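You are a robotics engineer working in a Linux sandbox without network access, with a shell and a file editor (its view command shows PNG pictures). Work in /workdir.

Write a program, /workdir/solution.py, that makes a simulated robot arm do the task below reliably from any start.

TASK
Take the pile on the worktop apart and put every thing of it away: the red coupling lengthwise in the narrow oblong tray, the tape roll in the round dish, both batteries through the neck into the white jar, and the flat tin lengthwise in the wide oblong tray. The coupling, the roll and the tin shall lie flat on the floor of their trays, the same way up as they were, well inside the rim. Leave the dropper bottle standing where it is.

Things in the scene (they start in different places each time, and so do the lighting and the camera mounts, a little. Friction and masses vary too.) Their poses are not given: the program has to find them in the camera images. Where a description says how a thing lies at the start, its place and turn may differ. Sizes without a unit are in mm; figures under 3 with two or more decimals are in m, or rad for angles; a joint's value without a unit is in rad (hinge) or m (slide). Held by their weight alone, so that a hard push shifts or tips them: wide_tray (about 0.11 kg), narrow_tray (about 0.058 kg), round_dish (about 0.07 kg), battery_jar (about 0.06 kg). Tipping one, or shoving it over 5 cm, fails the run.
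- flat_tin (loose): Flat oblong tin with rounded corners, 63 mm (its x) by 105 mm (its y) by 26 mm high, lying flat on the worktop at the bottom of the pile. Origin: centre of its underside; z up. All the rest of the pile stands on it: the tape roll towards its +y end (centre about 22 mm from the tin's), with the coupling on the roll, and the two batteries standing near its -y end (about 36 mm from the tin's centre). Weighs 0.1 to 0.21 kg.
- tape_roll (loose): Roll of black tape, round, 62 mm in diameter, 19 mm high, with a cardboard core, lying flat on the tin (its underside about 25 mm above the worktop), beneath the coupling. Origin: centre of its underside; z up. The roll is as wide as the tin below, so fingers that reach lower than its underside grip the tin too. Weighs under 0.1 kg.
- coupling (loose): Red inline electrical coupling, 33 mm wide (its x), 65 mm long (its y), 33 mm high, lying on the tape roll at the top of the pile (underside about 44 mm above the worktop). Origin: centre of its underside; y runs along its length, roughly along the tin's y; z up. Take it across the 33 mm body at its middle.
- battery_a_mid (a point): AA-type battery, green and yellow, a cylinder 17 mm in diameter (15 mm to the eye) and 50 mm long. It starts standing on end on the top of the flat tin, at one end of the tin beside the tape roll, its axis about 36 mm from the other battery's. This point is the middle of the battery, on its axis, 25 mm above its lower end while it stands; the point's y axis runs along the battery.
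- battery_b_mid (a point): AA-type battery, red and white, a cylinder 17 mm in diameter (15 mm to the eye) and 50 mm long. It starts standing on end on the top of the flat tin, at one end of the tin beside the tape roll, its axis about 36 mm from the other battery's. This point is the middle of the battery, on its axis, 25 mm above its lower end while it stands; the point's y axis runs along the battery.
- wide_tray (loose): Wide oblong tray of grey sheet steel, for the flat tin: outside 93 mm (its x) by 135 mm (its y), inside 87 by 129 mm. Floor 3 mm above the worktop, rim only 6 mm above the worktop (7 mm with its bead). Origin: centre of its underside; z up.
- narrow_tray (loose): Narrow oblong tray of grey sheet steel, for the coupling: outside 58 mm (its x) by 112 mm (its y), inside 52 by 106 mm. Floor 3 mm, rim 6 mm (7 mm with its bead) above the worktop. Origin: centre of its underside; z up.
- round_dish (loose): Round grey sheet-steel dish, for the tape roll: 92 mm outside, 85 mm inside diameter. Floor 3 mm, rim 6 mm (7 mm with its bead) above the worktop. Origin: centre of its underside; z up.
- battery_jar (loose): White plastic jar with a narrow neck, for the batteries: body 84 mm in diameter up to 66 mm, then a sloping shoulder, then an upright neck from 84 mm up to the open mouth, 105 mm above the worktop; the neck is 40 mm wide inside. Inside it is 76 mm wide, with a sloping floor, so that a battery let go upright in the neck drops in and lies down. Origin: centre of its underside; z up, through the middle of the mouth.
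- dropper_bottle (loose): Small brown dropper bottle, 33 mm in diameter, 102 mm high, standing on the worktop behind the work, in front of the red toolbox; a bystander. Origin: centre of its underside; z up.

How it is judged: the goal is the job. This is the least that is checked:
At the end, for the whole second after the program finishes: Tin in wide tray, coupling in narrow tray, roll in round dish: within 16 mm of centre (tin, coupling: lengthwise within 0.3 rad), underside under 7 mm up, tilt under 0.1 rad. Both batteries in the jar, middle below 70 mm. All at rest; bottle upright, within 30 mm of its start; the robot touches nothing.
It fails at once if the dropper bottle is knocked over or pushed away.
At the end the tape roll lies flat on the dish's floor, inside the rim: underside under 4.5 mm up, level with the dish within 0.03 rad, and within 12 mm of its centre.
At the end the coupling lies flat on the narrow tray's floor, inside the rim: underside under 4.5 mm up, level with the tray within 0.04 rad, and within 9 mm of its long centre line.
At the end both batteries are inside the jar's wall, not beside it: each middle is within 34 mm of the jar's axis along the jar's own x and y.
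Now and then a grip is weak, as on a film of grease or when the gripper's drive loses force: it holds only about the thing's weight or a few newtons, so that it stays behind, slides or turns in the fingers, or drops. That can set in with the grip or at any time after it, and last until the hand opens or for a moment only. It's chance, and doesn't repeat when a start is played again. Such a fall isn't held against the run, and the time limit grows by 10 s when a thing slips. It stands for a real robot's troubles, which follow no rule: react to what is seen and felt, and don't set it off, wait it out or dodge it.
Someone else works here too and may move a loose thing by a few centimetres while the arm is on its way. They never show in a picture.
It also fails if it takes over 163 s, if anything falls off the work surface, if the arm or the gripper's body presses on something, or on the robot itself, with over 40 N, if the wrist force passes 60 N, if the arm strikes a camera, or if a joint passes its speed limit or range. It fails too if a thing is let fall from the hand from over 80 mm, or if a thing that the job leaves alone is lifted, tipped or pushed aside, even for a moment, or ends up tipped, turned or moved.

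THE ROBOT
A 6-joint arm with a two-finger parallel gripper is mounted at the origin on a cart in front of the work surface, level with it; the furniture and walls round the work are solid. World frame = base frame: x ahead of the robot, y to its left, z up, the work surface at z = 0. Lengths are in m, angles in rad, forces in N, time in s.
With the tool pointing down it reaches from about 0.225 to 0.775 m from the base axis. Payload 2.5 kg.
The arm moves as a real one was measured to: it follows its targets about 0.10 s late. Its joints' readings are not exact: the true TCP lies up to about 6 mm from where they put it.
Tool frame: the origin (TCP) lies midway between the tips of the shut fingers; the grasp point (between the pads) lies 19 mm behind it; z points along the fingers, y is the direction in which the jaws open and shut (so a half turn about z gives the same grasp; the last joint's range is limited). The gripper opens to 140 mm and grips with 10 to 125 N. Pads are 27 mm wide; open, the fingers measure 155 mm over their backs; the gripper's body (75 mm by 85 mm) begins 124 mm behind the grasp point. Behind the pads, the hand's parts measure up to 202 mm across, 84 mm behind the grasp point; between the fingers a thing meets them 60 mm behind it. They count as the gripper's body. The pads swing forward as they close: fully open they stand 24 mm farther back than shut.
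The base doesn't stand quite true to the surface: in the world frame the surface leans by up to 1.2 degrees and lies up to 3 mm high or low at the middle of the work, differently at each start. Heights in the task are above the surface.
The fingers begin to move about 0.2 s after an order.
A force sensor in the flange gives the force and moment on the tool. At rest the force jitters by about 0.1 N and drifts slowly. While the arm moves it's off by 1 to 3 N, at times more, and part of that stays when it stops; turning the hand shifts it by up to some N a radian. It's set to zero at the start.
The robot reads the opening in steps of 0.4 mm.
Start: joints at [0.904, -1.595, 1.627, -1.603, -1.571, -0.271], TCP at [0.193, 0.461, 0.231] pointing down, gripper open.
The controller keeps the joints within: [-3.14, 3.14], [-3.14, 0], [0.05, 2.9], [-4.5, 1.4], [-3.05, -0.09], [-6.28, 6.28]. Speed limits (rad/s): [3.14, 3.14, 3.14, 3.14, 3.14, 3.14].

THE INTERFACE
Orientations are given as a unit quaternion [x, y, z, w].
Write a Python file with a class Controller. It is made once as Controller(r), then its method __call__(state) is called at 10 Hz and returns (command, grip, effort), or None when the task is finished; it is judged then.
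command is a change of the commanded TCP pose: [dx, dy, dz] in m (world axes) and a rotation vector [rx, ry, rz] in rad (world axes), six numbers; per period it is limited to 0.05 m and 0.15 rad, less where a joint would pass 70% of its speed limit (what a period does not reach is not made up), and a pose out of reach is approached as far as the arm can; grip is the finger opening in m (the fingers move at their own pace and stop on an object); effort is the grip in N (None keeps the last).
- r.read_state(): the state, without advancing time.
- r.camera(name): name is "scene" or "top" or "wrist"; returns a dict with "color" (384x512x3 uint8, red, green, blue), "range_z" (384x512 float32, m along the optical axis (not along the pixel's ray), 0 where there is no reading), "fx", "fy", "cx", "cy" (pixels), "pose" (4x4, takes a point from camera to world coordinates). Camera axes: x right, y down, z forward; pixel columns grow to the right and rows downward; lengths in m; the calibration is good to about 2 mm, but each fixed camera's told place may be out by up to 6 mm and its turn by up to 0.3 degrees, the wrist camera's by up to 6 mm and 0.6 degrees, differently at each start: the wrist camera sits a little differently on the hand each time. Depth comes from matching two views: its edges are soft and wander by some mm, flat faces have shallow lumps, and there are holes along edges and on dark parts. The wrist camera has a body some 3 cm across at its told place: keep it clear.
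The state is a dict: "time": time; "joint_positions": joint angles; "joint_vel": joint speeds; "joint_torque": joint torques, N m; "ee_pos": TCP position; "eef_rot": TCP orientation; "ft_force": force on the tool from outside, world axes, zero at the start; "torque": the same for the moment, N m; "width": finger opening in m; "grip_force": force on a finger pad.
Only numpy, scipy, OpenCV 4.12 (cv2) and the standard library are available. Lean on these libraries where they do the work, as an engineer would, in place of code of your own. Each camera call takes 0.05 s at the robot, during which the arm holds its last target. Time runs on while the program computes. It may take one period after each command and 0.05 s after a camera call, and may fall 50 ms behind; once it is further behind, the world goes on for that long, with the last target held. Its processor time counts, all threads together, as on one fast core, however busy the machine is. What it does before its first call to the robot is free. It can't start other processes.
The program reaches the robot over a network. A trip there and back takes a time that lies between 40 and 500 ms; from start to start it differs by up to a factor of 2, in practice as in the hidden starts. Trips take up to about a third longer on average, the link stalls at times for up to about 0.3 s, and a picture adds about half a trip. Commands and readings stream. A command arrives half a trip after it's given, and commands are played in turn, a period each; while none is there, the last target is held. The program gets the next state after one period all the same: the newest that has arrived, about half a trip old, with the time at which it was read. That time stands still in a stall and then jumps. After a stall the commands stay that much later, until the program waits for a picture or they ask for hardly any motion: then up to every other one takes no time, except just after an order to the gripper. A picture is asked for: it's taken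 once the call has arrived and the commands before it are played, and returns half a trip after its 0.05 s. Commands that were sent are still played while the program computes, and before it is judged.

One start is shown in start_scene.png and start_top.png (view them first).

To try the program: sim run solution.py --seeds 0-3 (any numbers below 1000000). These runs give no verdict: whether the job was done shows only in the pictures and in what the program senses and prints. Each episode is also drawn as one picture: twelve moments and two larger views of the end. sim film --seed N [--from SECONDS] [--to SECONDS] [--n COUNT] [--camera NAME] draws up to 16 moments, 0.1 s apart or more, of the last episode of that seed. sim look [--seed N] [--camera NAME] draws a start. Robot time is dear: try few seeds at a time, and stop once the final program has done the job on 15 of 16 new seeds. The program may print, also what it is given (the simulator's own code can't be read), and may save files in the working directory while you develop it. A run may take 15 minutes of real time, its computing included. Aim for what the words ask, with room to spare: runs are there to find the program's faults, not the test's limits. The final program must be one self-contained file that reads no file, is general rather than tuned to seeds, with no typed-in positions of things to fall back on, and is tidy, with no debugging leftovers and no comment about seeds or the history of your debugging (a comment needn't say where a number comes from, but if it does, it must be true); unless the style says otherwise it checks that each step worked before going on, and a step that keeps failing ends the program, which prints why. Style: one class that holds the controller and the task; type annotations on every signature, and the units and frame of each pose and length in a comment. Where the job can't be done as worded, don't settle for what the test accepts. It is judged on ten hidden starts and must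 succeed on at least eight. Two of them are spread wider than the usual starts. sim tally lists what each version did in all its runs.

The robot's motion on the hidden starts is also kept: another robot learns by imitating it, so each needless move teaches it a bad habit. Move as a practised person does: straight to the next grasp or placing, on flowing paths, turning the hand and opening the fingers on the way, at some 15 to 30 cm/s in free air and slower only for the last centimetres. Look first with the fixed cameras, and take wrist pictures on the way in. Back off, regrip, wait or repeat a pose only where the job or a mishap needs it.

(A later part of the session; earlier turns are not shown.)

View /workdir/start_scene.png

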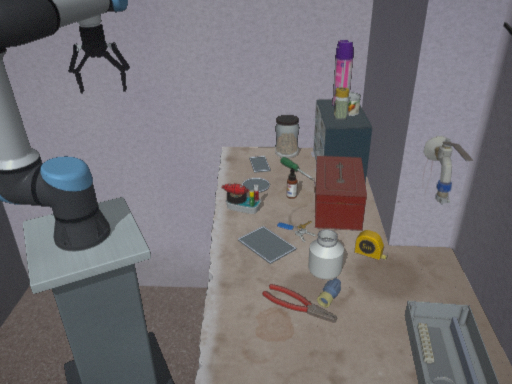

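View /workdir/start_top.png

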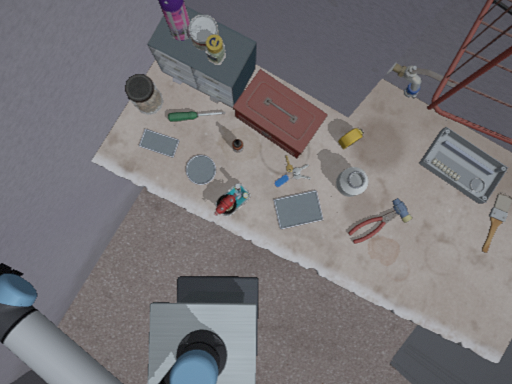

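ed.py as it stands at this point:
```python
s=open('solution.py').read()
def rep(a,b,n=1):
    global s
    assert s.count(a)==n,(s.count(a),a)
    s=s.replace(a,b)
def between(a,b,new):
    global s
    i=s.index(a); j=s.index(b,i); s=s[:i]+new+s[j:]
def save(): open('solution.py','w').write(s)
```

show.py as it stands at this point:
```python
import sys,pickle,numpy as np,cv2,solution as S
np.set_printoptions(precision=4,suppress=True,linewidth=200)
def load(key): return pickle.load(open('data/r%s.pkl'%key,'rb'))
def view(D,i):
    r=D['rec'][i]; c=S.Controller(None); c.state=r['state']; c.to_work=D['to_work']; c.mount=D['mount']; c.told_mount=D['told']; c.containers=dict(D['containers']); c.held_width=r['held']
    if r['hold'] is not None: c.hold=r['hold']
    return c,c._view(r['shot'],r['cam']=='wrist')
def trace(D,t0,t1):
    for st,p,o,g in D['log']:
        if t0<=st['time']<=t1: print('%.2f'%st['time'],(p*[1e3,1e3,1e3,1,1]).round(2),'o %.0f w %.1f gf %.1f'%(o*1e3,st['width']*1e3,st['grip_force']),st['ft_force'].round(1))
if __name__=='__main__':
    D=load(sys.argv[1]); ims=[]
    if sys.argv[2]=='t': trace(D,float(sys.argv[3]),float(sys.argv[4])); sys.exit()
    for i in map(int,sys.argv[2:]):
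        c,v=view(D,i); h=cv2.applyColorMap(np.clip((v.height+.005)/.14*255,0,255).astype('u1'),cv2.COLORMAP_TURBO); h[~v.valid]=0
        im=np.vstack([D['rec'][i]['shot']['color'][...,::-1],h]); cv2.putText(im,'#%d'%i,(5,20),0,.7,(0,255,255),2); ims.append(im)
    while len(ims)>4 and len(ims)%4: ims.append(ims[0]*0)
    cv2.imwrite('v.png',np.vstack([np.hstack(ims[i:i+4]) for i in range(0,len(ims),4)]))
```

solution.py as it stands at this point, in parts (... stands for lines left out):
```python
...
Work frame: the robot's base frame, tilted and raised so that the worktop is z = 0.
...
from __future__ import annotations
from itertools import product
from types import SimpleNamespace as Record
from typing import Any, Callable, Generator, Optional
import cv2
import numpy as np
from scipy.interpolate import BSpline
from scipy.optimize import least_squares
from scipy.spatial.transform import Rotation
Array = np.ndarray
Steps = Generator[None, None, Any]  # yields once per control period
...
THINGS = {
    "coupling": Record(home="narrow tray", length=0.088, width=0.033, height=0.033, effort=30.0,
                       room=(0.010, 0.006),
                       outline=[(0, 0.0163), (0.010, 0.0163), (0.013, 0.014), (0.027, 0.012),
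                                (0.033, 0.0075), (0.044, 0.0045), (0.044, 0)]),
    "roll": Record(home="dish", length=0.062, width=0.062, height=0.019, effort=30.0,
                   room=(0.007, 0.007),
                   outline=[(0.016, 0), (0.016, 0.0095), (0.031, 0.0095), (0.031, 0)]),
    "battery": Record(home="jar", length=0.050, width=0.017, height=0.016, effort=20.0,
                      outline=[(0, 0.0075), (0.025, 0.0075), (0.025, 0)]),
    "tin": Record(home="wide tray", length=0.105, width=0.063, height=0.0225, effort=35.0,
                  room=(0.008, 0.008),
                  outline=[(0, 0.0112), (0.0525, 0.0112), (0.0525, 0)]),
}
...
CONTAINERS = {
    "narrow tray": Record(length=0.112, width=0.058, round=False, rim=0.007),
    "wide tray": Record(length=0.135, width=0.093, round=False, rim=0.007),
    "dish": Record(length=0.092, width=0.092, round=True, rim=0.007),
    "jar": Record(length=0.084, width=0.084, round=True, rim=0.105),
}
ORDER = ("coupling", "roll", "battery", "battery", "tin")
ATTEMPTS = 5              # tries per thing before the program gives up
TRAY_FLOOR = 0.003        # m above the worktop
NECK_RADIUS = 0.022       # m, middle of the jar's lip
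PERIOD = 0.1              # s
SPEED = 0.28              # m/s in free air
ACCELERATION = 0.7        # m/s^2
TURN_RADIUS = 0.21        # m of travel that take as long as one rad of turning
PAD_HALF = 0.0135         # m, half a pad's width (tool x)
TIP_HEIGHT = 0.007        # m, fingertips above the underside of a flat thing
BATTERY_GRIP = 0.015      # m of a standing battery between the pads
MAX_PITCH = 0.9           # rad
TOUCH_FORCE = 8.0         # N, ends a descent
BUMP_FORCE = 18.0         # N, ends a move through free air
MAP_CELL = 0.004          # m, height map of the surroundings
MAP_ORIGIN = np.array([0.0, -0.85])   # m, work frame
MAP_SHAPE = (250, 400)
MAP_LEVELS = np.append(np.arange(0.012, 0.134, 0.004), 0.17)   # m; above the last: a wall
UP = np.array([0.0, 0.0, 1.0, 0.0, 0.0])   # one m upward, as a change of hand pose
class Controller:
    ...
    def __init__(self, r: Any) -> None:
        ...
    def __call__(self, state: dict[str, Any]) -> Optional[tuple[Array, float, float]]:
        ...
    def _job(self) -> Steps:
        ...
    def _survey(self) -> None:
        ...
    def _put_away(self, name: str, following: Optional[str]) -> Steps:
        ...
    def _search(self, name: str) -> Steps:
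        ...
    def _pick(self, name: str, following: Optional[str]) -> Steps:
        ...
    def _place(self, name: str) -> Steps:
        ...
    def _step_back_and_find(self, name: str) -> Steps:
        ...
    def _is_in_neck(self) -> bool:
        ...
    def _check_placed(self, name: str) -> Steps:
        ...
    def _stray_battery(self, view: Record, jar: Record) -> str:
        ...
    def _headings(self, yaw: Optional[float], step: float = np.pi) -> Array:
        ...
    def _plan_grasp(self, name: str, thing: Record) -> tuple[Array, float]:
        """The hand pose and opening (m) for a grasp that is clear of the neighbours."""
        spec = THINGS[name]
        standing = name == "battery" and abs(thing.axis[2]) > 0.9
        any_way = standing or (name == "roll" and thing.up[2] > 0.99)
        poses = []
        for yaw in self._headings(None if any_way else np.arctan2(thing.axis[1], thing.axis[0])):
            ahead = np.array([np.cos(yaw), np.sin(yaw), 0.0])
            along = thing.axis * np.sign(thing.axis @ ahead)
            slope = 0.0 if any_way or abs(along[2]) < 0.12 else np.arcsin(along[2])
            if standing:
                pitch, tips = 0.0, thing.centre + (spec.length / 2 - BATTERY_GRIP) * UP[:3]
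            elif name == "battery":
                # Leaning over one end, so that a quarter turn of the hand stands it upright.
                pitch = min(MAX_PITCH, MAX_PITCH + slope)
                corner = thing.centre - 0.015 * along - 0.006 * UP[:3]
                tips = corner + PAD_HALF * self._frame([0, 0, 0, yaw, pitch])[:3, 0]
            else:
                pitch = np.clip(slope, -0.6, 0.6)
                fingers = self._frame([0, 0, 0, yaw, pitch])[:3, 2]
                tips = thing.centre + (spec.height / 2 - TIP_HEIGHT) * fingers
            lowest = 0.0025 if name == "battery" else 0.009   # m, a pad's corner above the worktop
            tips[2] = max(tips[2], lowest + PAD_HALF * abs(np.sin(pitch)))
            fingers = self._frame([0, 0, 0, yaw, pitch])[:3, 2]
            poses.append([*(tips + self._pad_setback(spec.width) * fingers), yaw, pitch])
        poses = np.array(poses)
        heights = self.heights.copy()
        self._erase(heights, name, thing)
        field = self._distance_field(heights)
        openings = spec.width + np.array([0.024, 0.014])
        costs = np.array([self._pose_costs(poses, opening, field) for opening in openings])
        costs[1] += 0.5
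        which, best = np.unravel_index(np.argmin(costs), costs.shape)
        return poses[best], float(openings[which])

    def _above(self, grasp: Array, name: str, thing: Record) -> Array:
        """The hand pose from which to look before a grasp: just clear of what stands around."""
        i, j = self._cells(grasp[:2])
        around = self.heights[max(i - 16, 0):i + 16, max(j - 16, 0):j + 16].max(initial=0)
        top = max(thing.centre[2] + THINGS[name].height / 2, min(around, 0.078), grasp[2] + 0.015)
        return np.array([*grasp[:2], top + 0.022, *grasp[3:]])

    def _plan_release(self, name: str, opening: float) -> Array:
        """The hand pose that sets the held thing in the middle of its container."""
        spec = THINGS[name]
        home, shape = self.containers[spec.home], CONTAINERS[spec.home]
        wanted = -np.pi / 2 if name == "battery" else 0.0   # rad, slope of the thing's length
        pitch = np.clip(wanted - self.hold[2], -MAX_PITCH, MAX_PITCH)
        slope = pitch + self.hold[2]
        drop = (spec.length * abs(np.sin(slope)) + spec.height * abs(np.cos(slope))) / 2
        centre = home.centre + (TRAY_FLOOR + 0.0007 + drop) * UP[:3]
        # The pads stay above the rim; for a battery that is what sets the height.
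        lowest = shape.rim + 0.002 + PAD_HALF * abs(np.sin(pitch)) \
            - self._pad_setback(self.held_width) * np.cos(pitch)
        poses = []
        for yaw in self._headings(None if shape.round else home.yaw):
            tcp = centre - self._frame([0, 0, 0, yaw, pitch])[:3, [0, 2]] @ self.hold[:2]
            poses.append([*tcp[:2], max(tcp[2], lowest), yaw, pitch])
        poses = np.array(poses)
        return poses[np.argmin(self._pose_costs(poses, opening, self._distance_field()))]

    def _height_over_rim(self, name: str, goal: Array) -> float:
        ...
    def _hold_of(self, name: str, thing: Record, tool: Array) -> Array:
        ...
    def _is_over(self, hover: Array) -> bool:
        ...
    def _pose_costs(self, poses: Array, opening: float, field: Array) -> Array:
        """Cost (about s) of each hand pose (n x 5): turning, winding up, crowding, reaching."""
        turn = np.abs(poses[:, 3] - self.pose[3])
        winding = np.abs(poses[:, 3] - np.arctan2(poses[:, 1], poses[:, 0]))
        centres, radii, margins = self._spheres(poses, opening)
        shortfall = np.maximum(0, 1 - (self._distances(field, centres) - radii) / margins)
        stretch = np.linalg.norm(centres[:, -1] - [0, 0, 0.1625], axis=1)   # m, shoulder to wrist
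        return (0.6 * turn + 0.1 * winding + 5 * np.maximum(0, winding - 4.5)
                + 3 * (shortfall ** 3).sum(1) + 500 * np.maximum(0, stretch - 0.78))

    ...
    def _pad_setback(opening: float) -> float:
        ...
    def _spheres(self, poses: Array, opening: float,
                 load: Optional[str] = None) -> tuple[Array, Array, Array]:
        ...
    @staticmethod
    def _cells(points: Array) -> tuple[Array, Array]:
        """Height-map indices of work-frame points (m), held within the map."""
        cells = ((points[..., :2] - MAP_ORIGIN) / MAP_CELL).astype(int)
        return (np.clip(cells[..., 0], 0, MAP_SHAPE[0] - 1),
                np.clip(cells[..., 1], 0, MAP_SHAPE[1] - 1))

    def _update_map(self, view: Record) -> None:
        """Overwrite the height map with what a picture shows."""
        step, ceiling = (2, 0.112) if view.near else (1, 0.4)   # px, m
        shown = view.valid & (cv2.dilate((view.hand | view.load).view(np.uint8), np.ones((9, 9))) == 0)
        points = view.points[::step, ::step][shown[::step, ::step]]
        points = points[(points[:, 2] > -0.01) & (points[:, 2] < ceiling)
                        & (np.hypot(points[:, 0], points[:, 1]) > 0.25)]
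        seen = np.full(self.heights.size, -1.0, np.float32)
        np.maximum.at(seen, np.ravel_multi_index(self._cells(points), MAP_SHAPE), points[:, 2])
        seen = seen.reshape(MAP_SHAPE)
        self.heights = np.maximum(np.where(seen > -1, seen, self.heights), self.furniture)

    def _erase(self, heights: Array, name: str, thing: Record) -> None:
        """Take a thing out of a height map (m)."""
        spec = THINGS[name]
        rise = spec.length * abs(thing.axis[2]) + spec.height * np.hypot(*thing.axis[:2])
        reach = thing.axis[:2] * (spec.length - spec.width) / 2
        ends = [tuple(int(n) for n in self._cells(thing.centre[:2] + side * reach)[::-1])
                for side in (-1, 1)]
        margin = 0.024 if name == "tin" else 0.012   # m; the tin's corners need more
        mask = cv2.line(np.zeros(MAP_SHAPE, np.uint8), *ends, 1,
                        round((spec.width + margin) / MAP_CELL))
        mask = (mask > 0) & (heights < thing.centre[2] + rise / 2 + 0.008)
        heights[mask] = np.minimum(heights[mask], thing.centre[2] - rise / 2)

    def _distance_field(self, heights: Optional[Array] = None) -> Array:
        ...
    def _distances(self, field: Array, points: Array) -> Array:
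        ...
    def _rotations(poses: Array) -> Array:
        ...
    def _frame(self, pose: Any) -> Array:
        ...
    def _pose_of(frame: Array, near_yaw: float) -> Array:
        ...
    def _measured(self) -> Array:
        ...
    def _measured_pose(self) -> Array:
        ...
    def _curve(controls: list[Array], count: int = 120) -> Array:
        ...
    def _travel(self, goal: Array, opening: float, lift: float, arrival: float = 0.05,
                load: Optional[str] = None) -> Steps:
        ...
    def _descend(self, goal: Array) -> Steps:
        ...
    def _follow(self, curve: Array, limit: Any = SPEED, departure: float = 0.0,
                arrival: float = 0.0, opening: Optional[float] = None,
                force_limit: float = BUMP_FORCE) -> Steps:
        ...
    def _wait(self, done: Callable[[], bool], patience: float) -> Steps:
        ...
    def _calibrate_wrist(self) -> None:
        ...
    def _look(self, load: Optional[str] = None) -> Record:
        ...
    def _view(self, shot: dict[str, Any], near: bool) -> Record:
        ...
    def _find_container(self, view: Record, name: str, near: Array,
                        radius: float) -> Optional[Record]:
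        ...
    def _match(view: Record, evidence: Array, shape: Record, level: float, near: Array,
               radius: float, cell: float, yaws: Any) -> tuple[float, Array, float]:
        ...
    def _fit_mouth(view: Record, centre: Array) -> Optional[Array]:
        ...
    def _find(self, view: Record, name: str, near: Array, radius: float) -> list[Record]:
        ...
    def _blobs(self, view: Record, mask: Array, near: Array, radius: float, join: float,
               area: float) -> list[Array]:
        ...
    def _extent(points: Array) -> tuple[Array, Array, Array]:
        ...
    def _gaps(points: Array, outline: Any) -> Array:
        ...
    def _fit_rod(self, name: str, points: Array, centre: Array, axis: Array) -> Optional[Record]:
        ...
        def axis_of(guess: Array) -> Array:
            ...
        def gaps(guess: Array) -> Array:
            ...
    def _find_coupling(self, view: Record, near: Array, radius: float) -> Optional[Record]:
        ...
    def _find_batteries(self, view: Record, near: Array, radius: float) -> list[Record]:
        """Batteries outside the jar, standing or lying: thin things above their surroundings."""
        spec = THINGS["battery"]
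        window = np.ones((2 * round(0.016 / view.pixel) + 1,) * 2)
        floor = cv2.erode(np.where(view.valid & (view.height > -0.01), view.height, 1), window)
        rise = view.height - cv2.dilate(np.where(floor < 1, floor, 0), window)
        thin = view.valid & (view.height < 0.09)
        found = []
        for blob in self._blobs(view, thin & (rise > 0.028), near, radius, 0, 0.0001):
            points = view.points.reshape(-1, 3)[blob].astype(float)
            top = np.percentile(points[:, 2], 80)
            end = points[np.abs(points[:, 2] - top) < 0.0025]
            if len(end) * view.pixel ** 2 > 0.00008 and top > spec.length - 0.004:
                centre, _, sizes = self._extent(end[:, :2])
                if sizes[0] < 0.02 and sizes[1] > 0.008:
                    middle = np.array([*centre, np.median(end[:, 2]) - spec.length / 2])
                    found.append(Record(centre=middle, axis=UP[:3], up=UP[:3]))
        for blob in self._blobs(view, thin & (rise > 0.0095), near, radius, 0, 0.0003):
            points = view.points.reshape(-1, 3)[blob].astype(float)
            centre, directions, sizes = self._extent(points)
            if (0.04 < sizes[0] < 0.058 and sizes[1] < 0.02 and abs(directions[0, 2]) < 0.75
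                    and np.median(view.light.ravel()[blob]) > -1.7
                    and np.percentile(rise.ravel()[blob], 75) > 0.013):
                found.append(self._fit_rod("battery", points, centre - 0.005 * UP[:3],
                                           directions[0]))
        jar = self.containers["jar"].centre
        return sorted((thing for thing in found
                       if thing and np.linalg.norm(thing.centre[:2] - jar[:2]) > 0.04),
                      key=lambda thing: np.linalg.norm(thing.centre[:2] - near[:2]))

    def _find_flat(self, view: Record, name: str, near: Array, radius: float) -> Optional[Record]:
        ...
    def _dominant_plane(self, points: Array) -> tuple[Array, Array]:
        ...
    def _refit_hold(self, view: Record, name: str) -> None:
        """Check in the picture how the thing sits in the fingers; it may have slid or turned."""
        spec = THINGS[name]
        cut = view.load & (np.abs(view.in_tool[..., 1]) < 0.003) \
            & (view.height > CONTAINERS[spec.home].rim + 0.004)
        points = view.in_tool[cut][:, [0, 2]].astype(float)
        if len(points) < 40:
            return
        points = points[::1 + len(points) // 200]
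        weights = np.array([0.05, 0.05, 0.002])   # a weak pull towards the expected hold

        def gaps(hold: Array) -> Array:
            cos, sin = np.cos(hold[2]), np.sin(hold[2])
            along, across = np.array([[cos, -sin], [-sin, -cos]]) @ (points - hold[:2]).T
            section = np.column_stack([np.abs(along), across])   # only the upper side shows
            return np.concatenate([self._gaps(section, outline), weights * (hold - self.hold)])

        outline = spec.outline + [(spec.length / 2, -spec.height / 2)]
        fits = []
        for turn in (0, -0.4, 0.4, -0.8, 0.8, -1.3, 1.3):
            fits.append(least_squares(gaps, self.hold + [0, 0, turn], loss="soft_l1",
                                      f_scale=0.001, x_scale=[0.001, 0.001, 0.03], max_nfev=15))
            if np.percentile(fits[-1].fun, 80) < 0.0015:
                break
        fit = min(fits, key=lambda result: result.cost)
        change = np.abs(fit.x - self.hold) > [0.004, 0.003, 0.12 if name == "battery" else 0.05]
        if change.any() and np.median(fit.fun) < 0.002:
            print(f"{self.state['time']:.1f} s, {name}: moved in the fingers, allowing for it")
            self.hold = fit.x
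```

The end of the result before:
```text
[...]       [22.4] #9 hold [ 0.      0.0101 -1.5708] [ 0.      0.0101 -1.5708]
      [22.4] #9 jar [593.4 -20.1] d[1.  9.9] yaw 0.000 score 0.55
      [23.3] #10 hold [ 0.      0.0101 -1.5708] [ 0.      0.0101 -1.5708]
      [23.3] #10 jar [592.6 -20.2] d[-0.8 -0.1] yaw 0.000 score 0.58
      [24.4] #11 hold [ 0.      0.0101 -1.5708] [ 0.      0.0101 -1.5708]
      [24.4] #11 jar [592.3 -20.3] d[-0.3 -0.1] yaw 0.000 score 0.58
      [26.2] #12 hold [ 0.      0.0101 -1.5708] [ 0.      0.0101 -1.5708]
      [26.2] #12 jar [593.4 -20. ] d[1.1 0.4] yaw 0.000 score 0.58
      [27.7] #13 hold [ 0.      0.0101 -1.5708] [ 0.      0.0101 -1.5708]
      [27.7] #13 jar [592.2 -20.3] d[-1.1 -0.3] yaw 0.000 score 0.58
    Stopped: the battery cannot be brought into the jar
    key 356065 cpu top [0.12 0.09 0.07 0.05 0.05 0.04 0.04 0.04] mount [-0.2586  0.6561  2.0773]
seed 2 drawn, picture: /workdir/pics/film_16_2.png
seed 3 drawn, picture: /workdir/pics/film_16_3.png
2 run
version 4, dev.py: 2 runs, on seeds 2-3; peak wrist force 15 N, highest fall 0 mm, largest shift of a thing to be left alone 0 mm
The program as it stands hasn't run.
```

```bash
cd /workdir; python3 - <<'E'
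from ed import *
between("        cut = view.load & (np.abs(view.in_tool","        fits = []",'''        inner = np.abs(view.in_tool[..., 1]) < 0.35 * spec.width
        points = view.in_tool[view.load & inner & (view.height > CONTAINERS[spec.home].rim + 0.004)]
        if len(points) < 60:
            return
        points = points[::1 + len(points) // 300].astype(float)
        weights = np.array([0.05, 0.05, 0.002])   # a weak pull towards the expected hold
        outline = spec.outline + [(spec.length / 2, -spec.height / 2)]   # the underside never shows

        def gaps(hold: Array) -> Array:
            cos, sin = np.cos(hold[2]), np.sin(hold[2])
            along, across = np.array([[cos, -sin], [-sin, -cos]]) @ (points[:, ::2] - hold[:2]).T
            if name == "roll":
                along = np.hypot(along, points[:, 1])
            elif name != "tin":
                across = np.hypot(across, points[:, 1])
            section = np.column_stack([np.abs(along), across])
            return np.concatenate([self._gaps(section, outline), weights * (hold - self.hold)])

''')
rep("""        poses = np.array(poses)
        return poses[np.argmin(self._pose_costs(poses, opening, self._distance_field()))]
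""","""        poses = np.array(poses)
        heights = self.heights.copy()   # without the container and the thing as it was seen in it
        cv2.circle(heights, self._pixel(home.centre), round(0.6 * shape.width / MAP_CELL), 0, -1)
        return poses[np.argmin(self._pose_costs(poses, opening, self._distance_field(heights)))]
""")
rep("   # without the container and the thing as it was seen in it","   # without the container itself")
rep("""        ends = [tuple(int(n) for n in self._cells(thing.centre[:2] + side * reach)[::-1])
                for side in (-1, 1)]
""","""        ends = [self._pixel(thing.centre[:2] + side * reach) for side in (-1, 1)]
""")
rep("    def _update_map(",'''    def _pixel(self, point: Array) -> tuple[int, int]:
        """Where OpenCV draws a work-frame point (m) in the height map."""
        i, j = self._cells(point)
        return int(j), int(i)

    def _update_map(''')
rep("return (0.6 * turn + 0.1 * winding + 5","return (0.6 * turn + 0.6 * (turn > 0.3) + 0.1 * winding + 5")
rep("""                if sizes[0] < 0.02 and sizes[1] > 0.008:""","""                if sizes[0] < 0.02 and sizes[1] > 0.008 and self._tallest(centre, 0.012) < top + 0.01:""")
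rep("""        i, j = self._cells(grasp[:2])
        around = self.heights[max(i - 16, 0):i + 16, max(j - 16, 0):j + 16].max(initial=0)
        top = max(thing.centre[2] + THINGS[name].height / 2, min(around, 0.078), grasp[2] + 0.015)
""","""        around = min(self._tallest(grasp, 0.064), 0.078)   # m; nothing in the pile is taller
        top = max(thing.centre[2] + THINGS[name].height / 2, around, grasp[2] + 0.015)
""")
rep("    def _update_map(",'''    def _tallest(self, point: Array, reach: float) -> float:
        """The map's greatest height (m) in the square that reaches (m) round a work-frame point."""
        (i, j), cells = self._cells(point), round(reach / MAP_CELL)
        return float(self.heights[max(i - cells, 0):i + cells + 1,
                                  max(j - cells, 0):j + cells + 1].max())

    def _update_map(''')
save()
E
cat > off3.py <<'E'
from show import *
import glob,time
from scipy.optimize import least_squares as LS
for key in sys.argv[1:]:
  D=load(key)
  for i,r in enumerate(D['rec']):
    if r['held'] and r['cam']=='wrist':
        c,v=view(D,i); w=r['held']; name='battery' if w<.02 else 'coupling' if w<.04 else 'roll' if 'dish' in [x[0] for x in r['calls']] else 'tin'
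        class R:
            camera=lambda s,n:r['shot']
            read_state=lambda s:r['state']
        c.robot=R(); v=c._look(name); fits=[]
        def ls(*a,**k): f=LS(*a,**k); fits.append(f); return f
        S.least_squares=ls; h=c.hold.copy(); t=time.time(); c._refit_hold(v,name); t=time.time()-t
        f=min(fits,key=lambda f:f.cost) if fits else None
        print(key,i,name,h,None if f is None else ((f.x-h)*[1e3,1e3,1],len(fits),len(f.fun),np.percentile(f.fun,[50,80])*1e3),'%.3fs'%t)
E
python3 off3.py 363465 356065; python3 show.py 356065 t 4 10.5 | awk 'NR<18 || NR>38'
```

```text
363465 3 coupling [ 0.     -0.0101 -0.    ] (array([-0.4802, -0.3488,  0.0281]), 1, 299, array([0.6593, 1.3446])) 0.010s
363465 6 roll [ 0.     -0.0058  0.    ] (array([-2.2276, -0.0729, -0.0053]), 1, 296, array([0.4104, 0.7798])) 0.005s
363465 9 battery [ 0.      0.0101 -1.5708] (array([-1.7025,  0.1343,  0.0118]), 1, 177, array([0.2825, 0.6568])) 0.003s
363465 10 battery [ 0.      0.0101 -1.5708] (array([-1.8284,  0.2237, -0.0126]), 1, 165, array([0.2753, 0.6687])) 0.003s
363465 11 battery [ 0.      0.0101 -1.5708] (array([-1.8346,  0.0212,  0.0035]), 1, 178, array([0.2963, 0.731 ])) 0.004s
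363465 12 battery [ 0.      0.0101 -1.5708] (array([-2.0502,  0.0289, -0.006 ]), 1, 178, array([0.3334, 0.6572])) 0.004s
363465 13 battery [ 0.      0.0101 -1.5708] (array([-1.9892,  0.158 , -0.0065]), 1, 170, array([0.3391, 0.6745])) 0.003s
356065 3 coupling [ 0.     -0.0101 -0.    ] (array([ 0.2015, -0.2707,  0.0078]), 1, 283, array([0.6029, 1.4168])) 0.006s
356065 6 roll [ 0.     -0.0058  0.    ] (array([-1.0112,  0.0063, -0.0198]), 1, 291, array([0.4296, 0.8423])) 0.005s
356065 9 battery [ 0.      0.0101 -1.5708] (array([-1.2637, -0.0381, -0.0044]), 1, 164, array([0.2939, 0.7146])) 0.003s
356065 10 battery [ 0.      0.0101 -1.5708] (array([-1.0779, -0.143 ,  0.0069]), 1, 170, array([0.2893, 0.6303])) 0.004s
356065 11 battery [ 0.      0.0101 -1.5708] (array([-1.2615, -0.0702, -0.004 ]), 1, 162, array([0.3098, 0.6892])) 0.004s
356065 12 battery [ 0.      0.0101 -1.5708] (array([-1.2936, -0.0569,  0.0014]), 1, 158, array([0.3562, 0.7513])) 0.004s
356065 13 battery [ 0.      0.0101 -1.5708] (array([-0.9432, -0.1428,  0.0079]), 1, 161, array([0.3403, 0.6429])) 0.003s
4.03 [ 501.7  -408.51  118.8    -0.52   -0.  ] o 57 w 57.1 gf 0.0 [ 0.3 -2.9 -0.2]
4.12 [ 508.24 -427.2   112.89   -0.56   -0.  ] o 57 w 57.1 gf 0.0 [ 0.4 -2.6 -0.1]
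4.22 [ 512.48 -439.33  106.56   -0.58   -0.  ] o 57 w 57.1 gf 0.0 [ 1.8 -3.  -0.1]
4.32 [ 513.96 -443.56  100.     -0.59    0.  ] o 57 w 57.1 gf 0.0 [ 0.6 -3.4 -0.1]
4.42 [ 513.66 -439.18   98.23   -0.6     0.  ] o 57 w 57.1 gf 0.0 [ 0.3 -2.9  0. ]
4.64 [ 513.47 -436.35   86.51   -0.61    0.  ] o 57 w 57.1 gf 0.0 [-0.6 -2.7  0.6]
4.74 [ 513.41 -435.47   74.4    -0.61    0.  ] o 57 w 57.1 gf 0.0 [-0.3 -2.6  0.7]
4.84 [ 513.39 -435.26   65.13   -0.61    0.  ] o 57 w 57.1 gf 0.0 [-0.4 -2.1 -0.6]
4.95 [ 513.39 -435.22   58.77   -0.61    0.  ] o 57 w 57.1 gf 0.0 [-1.3 -2.4 -0.5]
5.04 [ 513.39 -435.21   54.42   -0.61    0.  ] o 57 w 57.1 gf 0.0 [ 0.1 -2.7 -0.7]
5.15 [ 513.39 -435.21   51.44   -0.61    0.  ] o 57 w 57.1 gf 0.0 [-0.2 -2.8 -0.4]
5.23 [ 513.39 -435.21   49.97   -0.61    0.  ] o 57 w 57.1 gf 0.0 [-0.3 -3.2 -0.1]
5.35 [ 513.39 -435.21   49.97   -0.61    0.  ] o 0 w 57.1 gf 0.0 [ 0.1 -2.7 -0.2]
5.44 [ 513.39 -435.21   49.97   -0.61    0.  ] o 0 w 57.1 gf 0.0 [-0.1 -2.8  0.2]
5.55 [ 513.39 -435.21   49.97   -0.61    0.  ] o 0 w 57.1 gf 0.0 [ 0.  -3.  -0.1]
5.64 [ 513.39 -435.21   49.97   -0.61    0.  ] o 0 w 47.2 gf 0.0 [ 0.1 -2.9 -0.1]
5.74 [ 513.39 -435.21   53.62   -0.61    0.  ] o 0 w 31.8 gf 29.6 [ 0.1 -2.5  1. ]
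7.95 [521.83  19.    85.33  -1.6    0.  ] o 0 w 31.8 gf 29.5 [-2.2 -3.1 -0.6]
8.04 [529.54  42.73  82.52  -1.65   0.  ] o 0 w 31.8 gf 29.5 [-2.1 -3.5 -1.4]
8.15 [537.84  66.22  79.13  -1.7    0.  ] o 0 w 31.8 gf 29.5 [-1.8 -3.6 -0.8]
8.24 [546.52  88.97  74.63  -1.75   0.  ] o 0 w 31.8 gf 29.5 [-2.4 -3.3 -1.3]
8.34 [553.77 106.79  69.07  -1.79   0.  ] o 0 w 31.8 gf 29.5 [-2.2 -4.1 -0.6]
8.44 [558.56 117.97  62.21  -1.82   0.  ] o 0 w 31.8 gf 29.5 [-1.8 -3.4 -0.8]
8.54 [560.   121.2   55.14  -1.83   0.  ] o 0 w 31.8 gf 29.5 [-1.5 -3.1 -1.3]
8.65 [558.18 122.48  50.16  -1.83  -0.03] o 0 w 31.8 gf 29.5 [-1.7 -2.  -0.4]
8.99 [556.11 123.94  41.85  -1.83  -0.06] o 0 w 31.8 gf 29.4 [-1.6 -2.3 -0.7]
9.10 [555.34 124.48  31.43  -1.83  -0.07] o 0 w 31.8 gf 29.4 [-1.3 -2.5 -0.1]
9.19 [555.17 124.6   23.58  -1.83  -0.08] o 0 w 31.8 gf 29.4 [-2.5 -3.4 -0.6]
9.30 [555.13 124.62  18.05  -1.83  -0.08] o 0 w 31.8 gf 29.4 [-2.6 -3.3 -0.6]
9.39 [555.13 124.63  14.17  -1.83  -0.08] o 0 w 31.8 gf 29.4 [-2.6 -3.4 -1.6]
9.48 [555.13 124.63  11.44  -1.83  -0.08] o 0 w 31.8 gf 29.4 [-2.2 -3.3 -0.8]
9.59 [555.13 124.63   9.99  -1.83  -0.08] o 0 w 31.8 gf 29.4 [-2.6 -2.9 -1. ]
9.70 [555.13 124.63   9.99  -1.83  -0.08] o 46 w 31.8 gf 29.4 [-2.5 -3.  -1.1]
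9.80 [555.13 124.63   9.99  -1.83  -0.08] o 46 w 31.8 gf 29.6 [-4.1 -1.5 12.5]
9.90 [555.13 124.63   9.99  -1.83  -0.08] o 46 w 31.8 gf 29.8 [-4.9 -2.2 14.6]
9.99 [555.13 124.63   9.99  -1.83  -0.08] o 46 w 39.7 gf 0.0 [-2.4 -2.8 -0.9]
10.10 [555.13 124.63  14.44  -1.83  -0.08] o 46 w 45.7 gf 0.0 [-1.8 -2.5 -0.3]
10.41 [555.13 124.62  22.83  -1.83  -0.08] o 46 w 45.7 gf 0.0 [-2.1 -2.6 -1.2]
```

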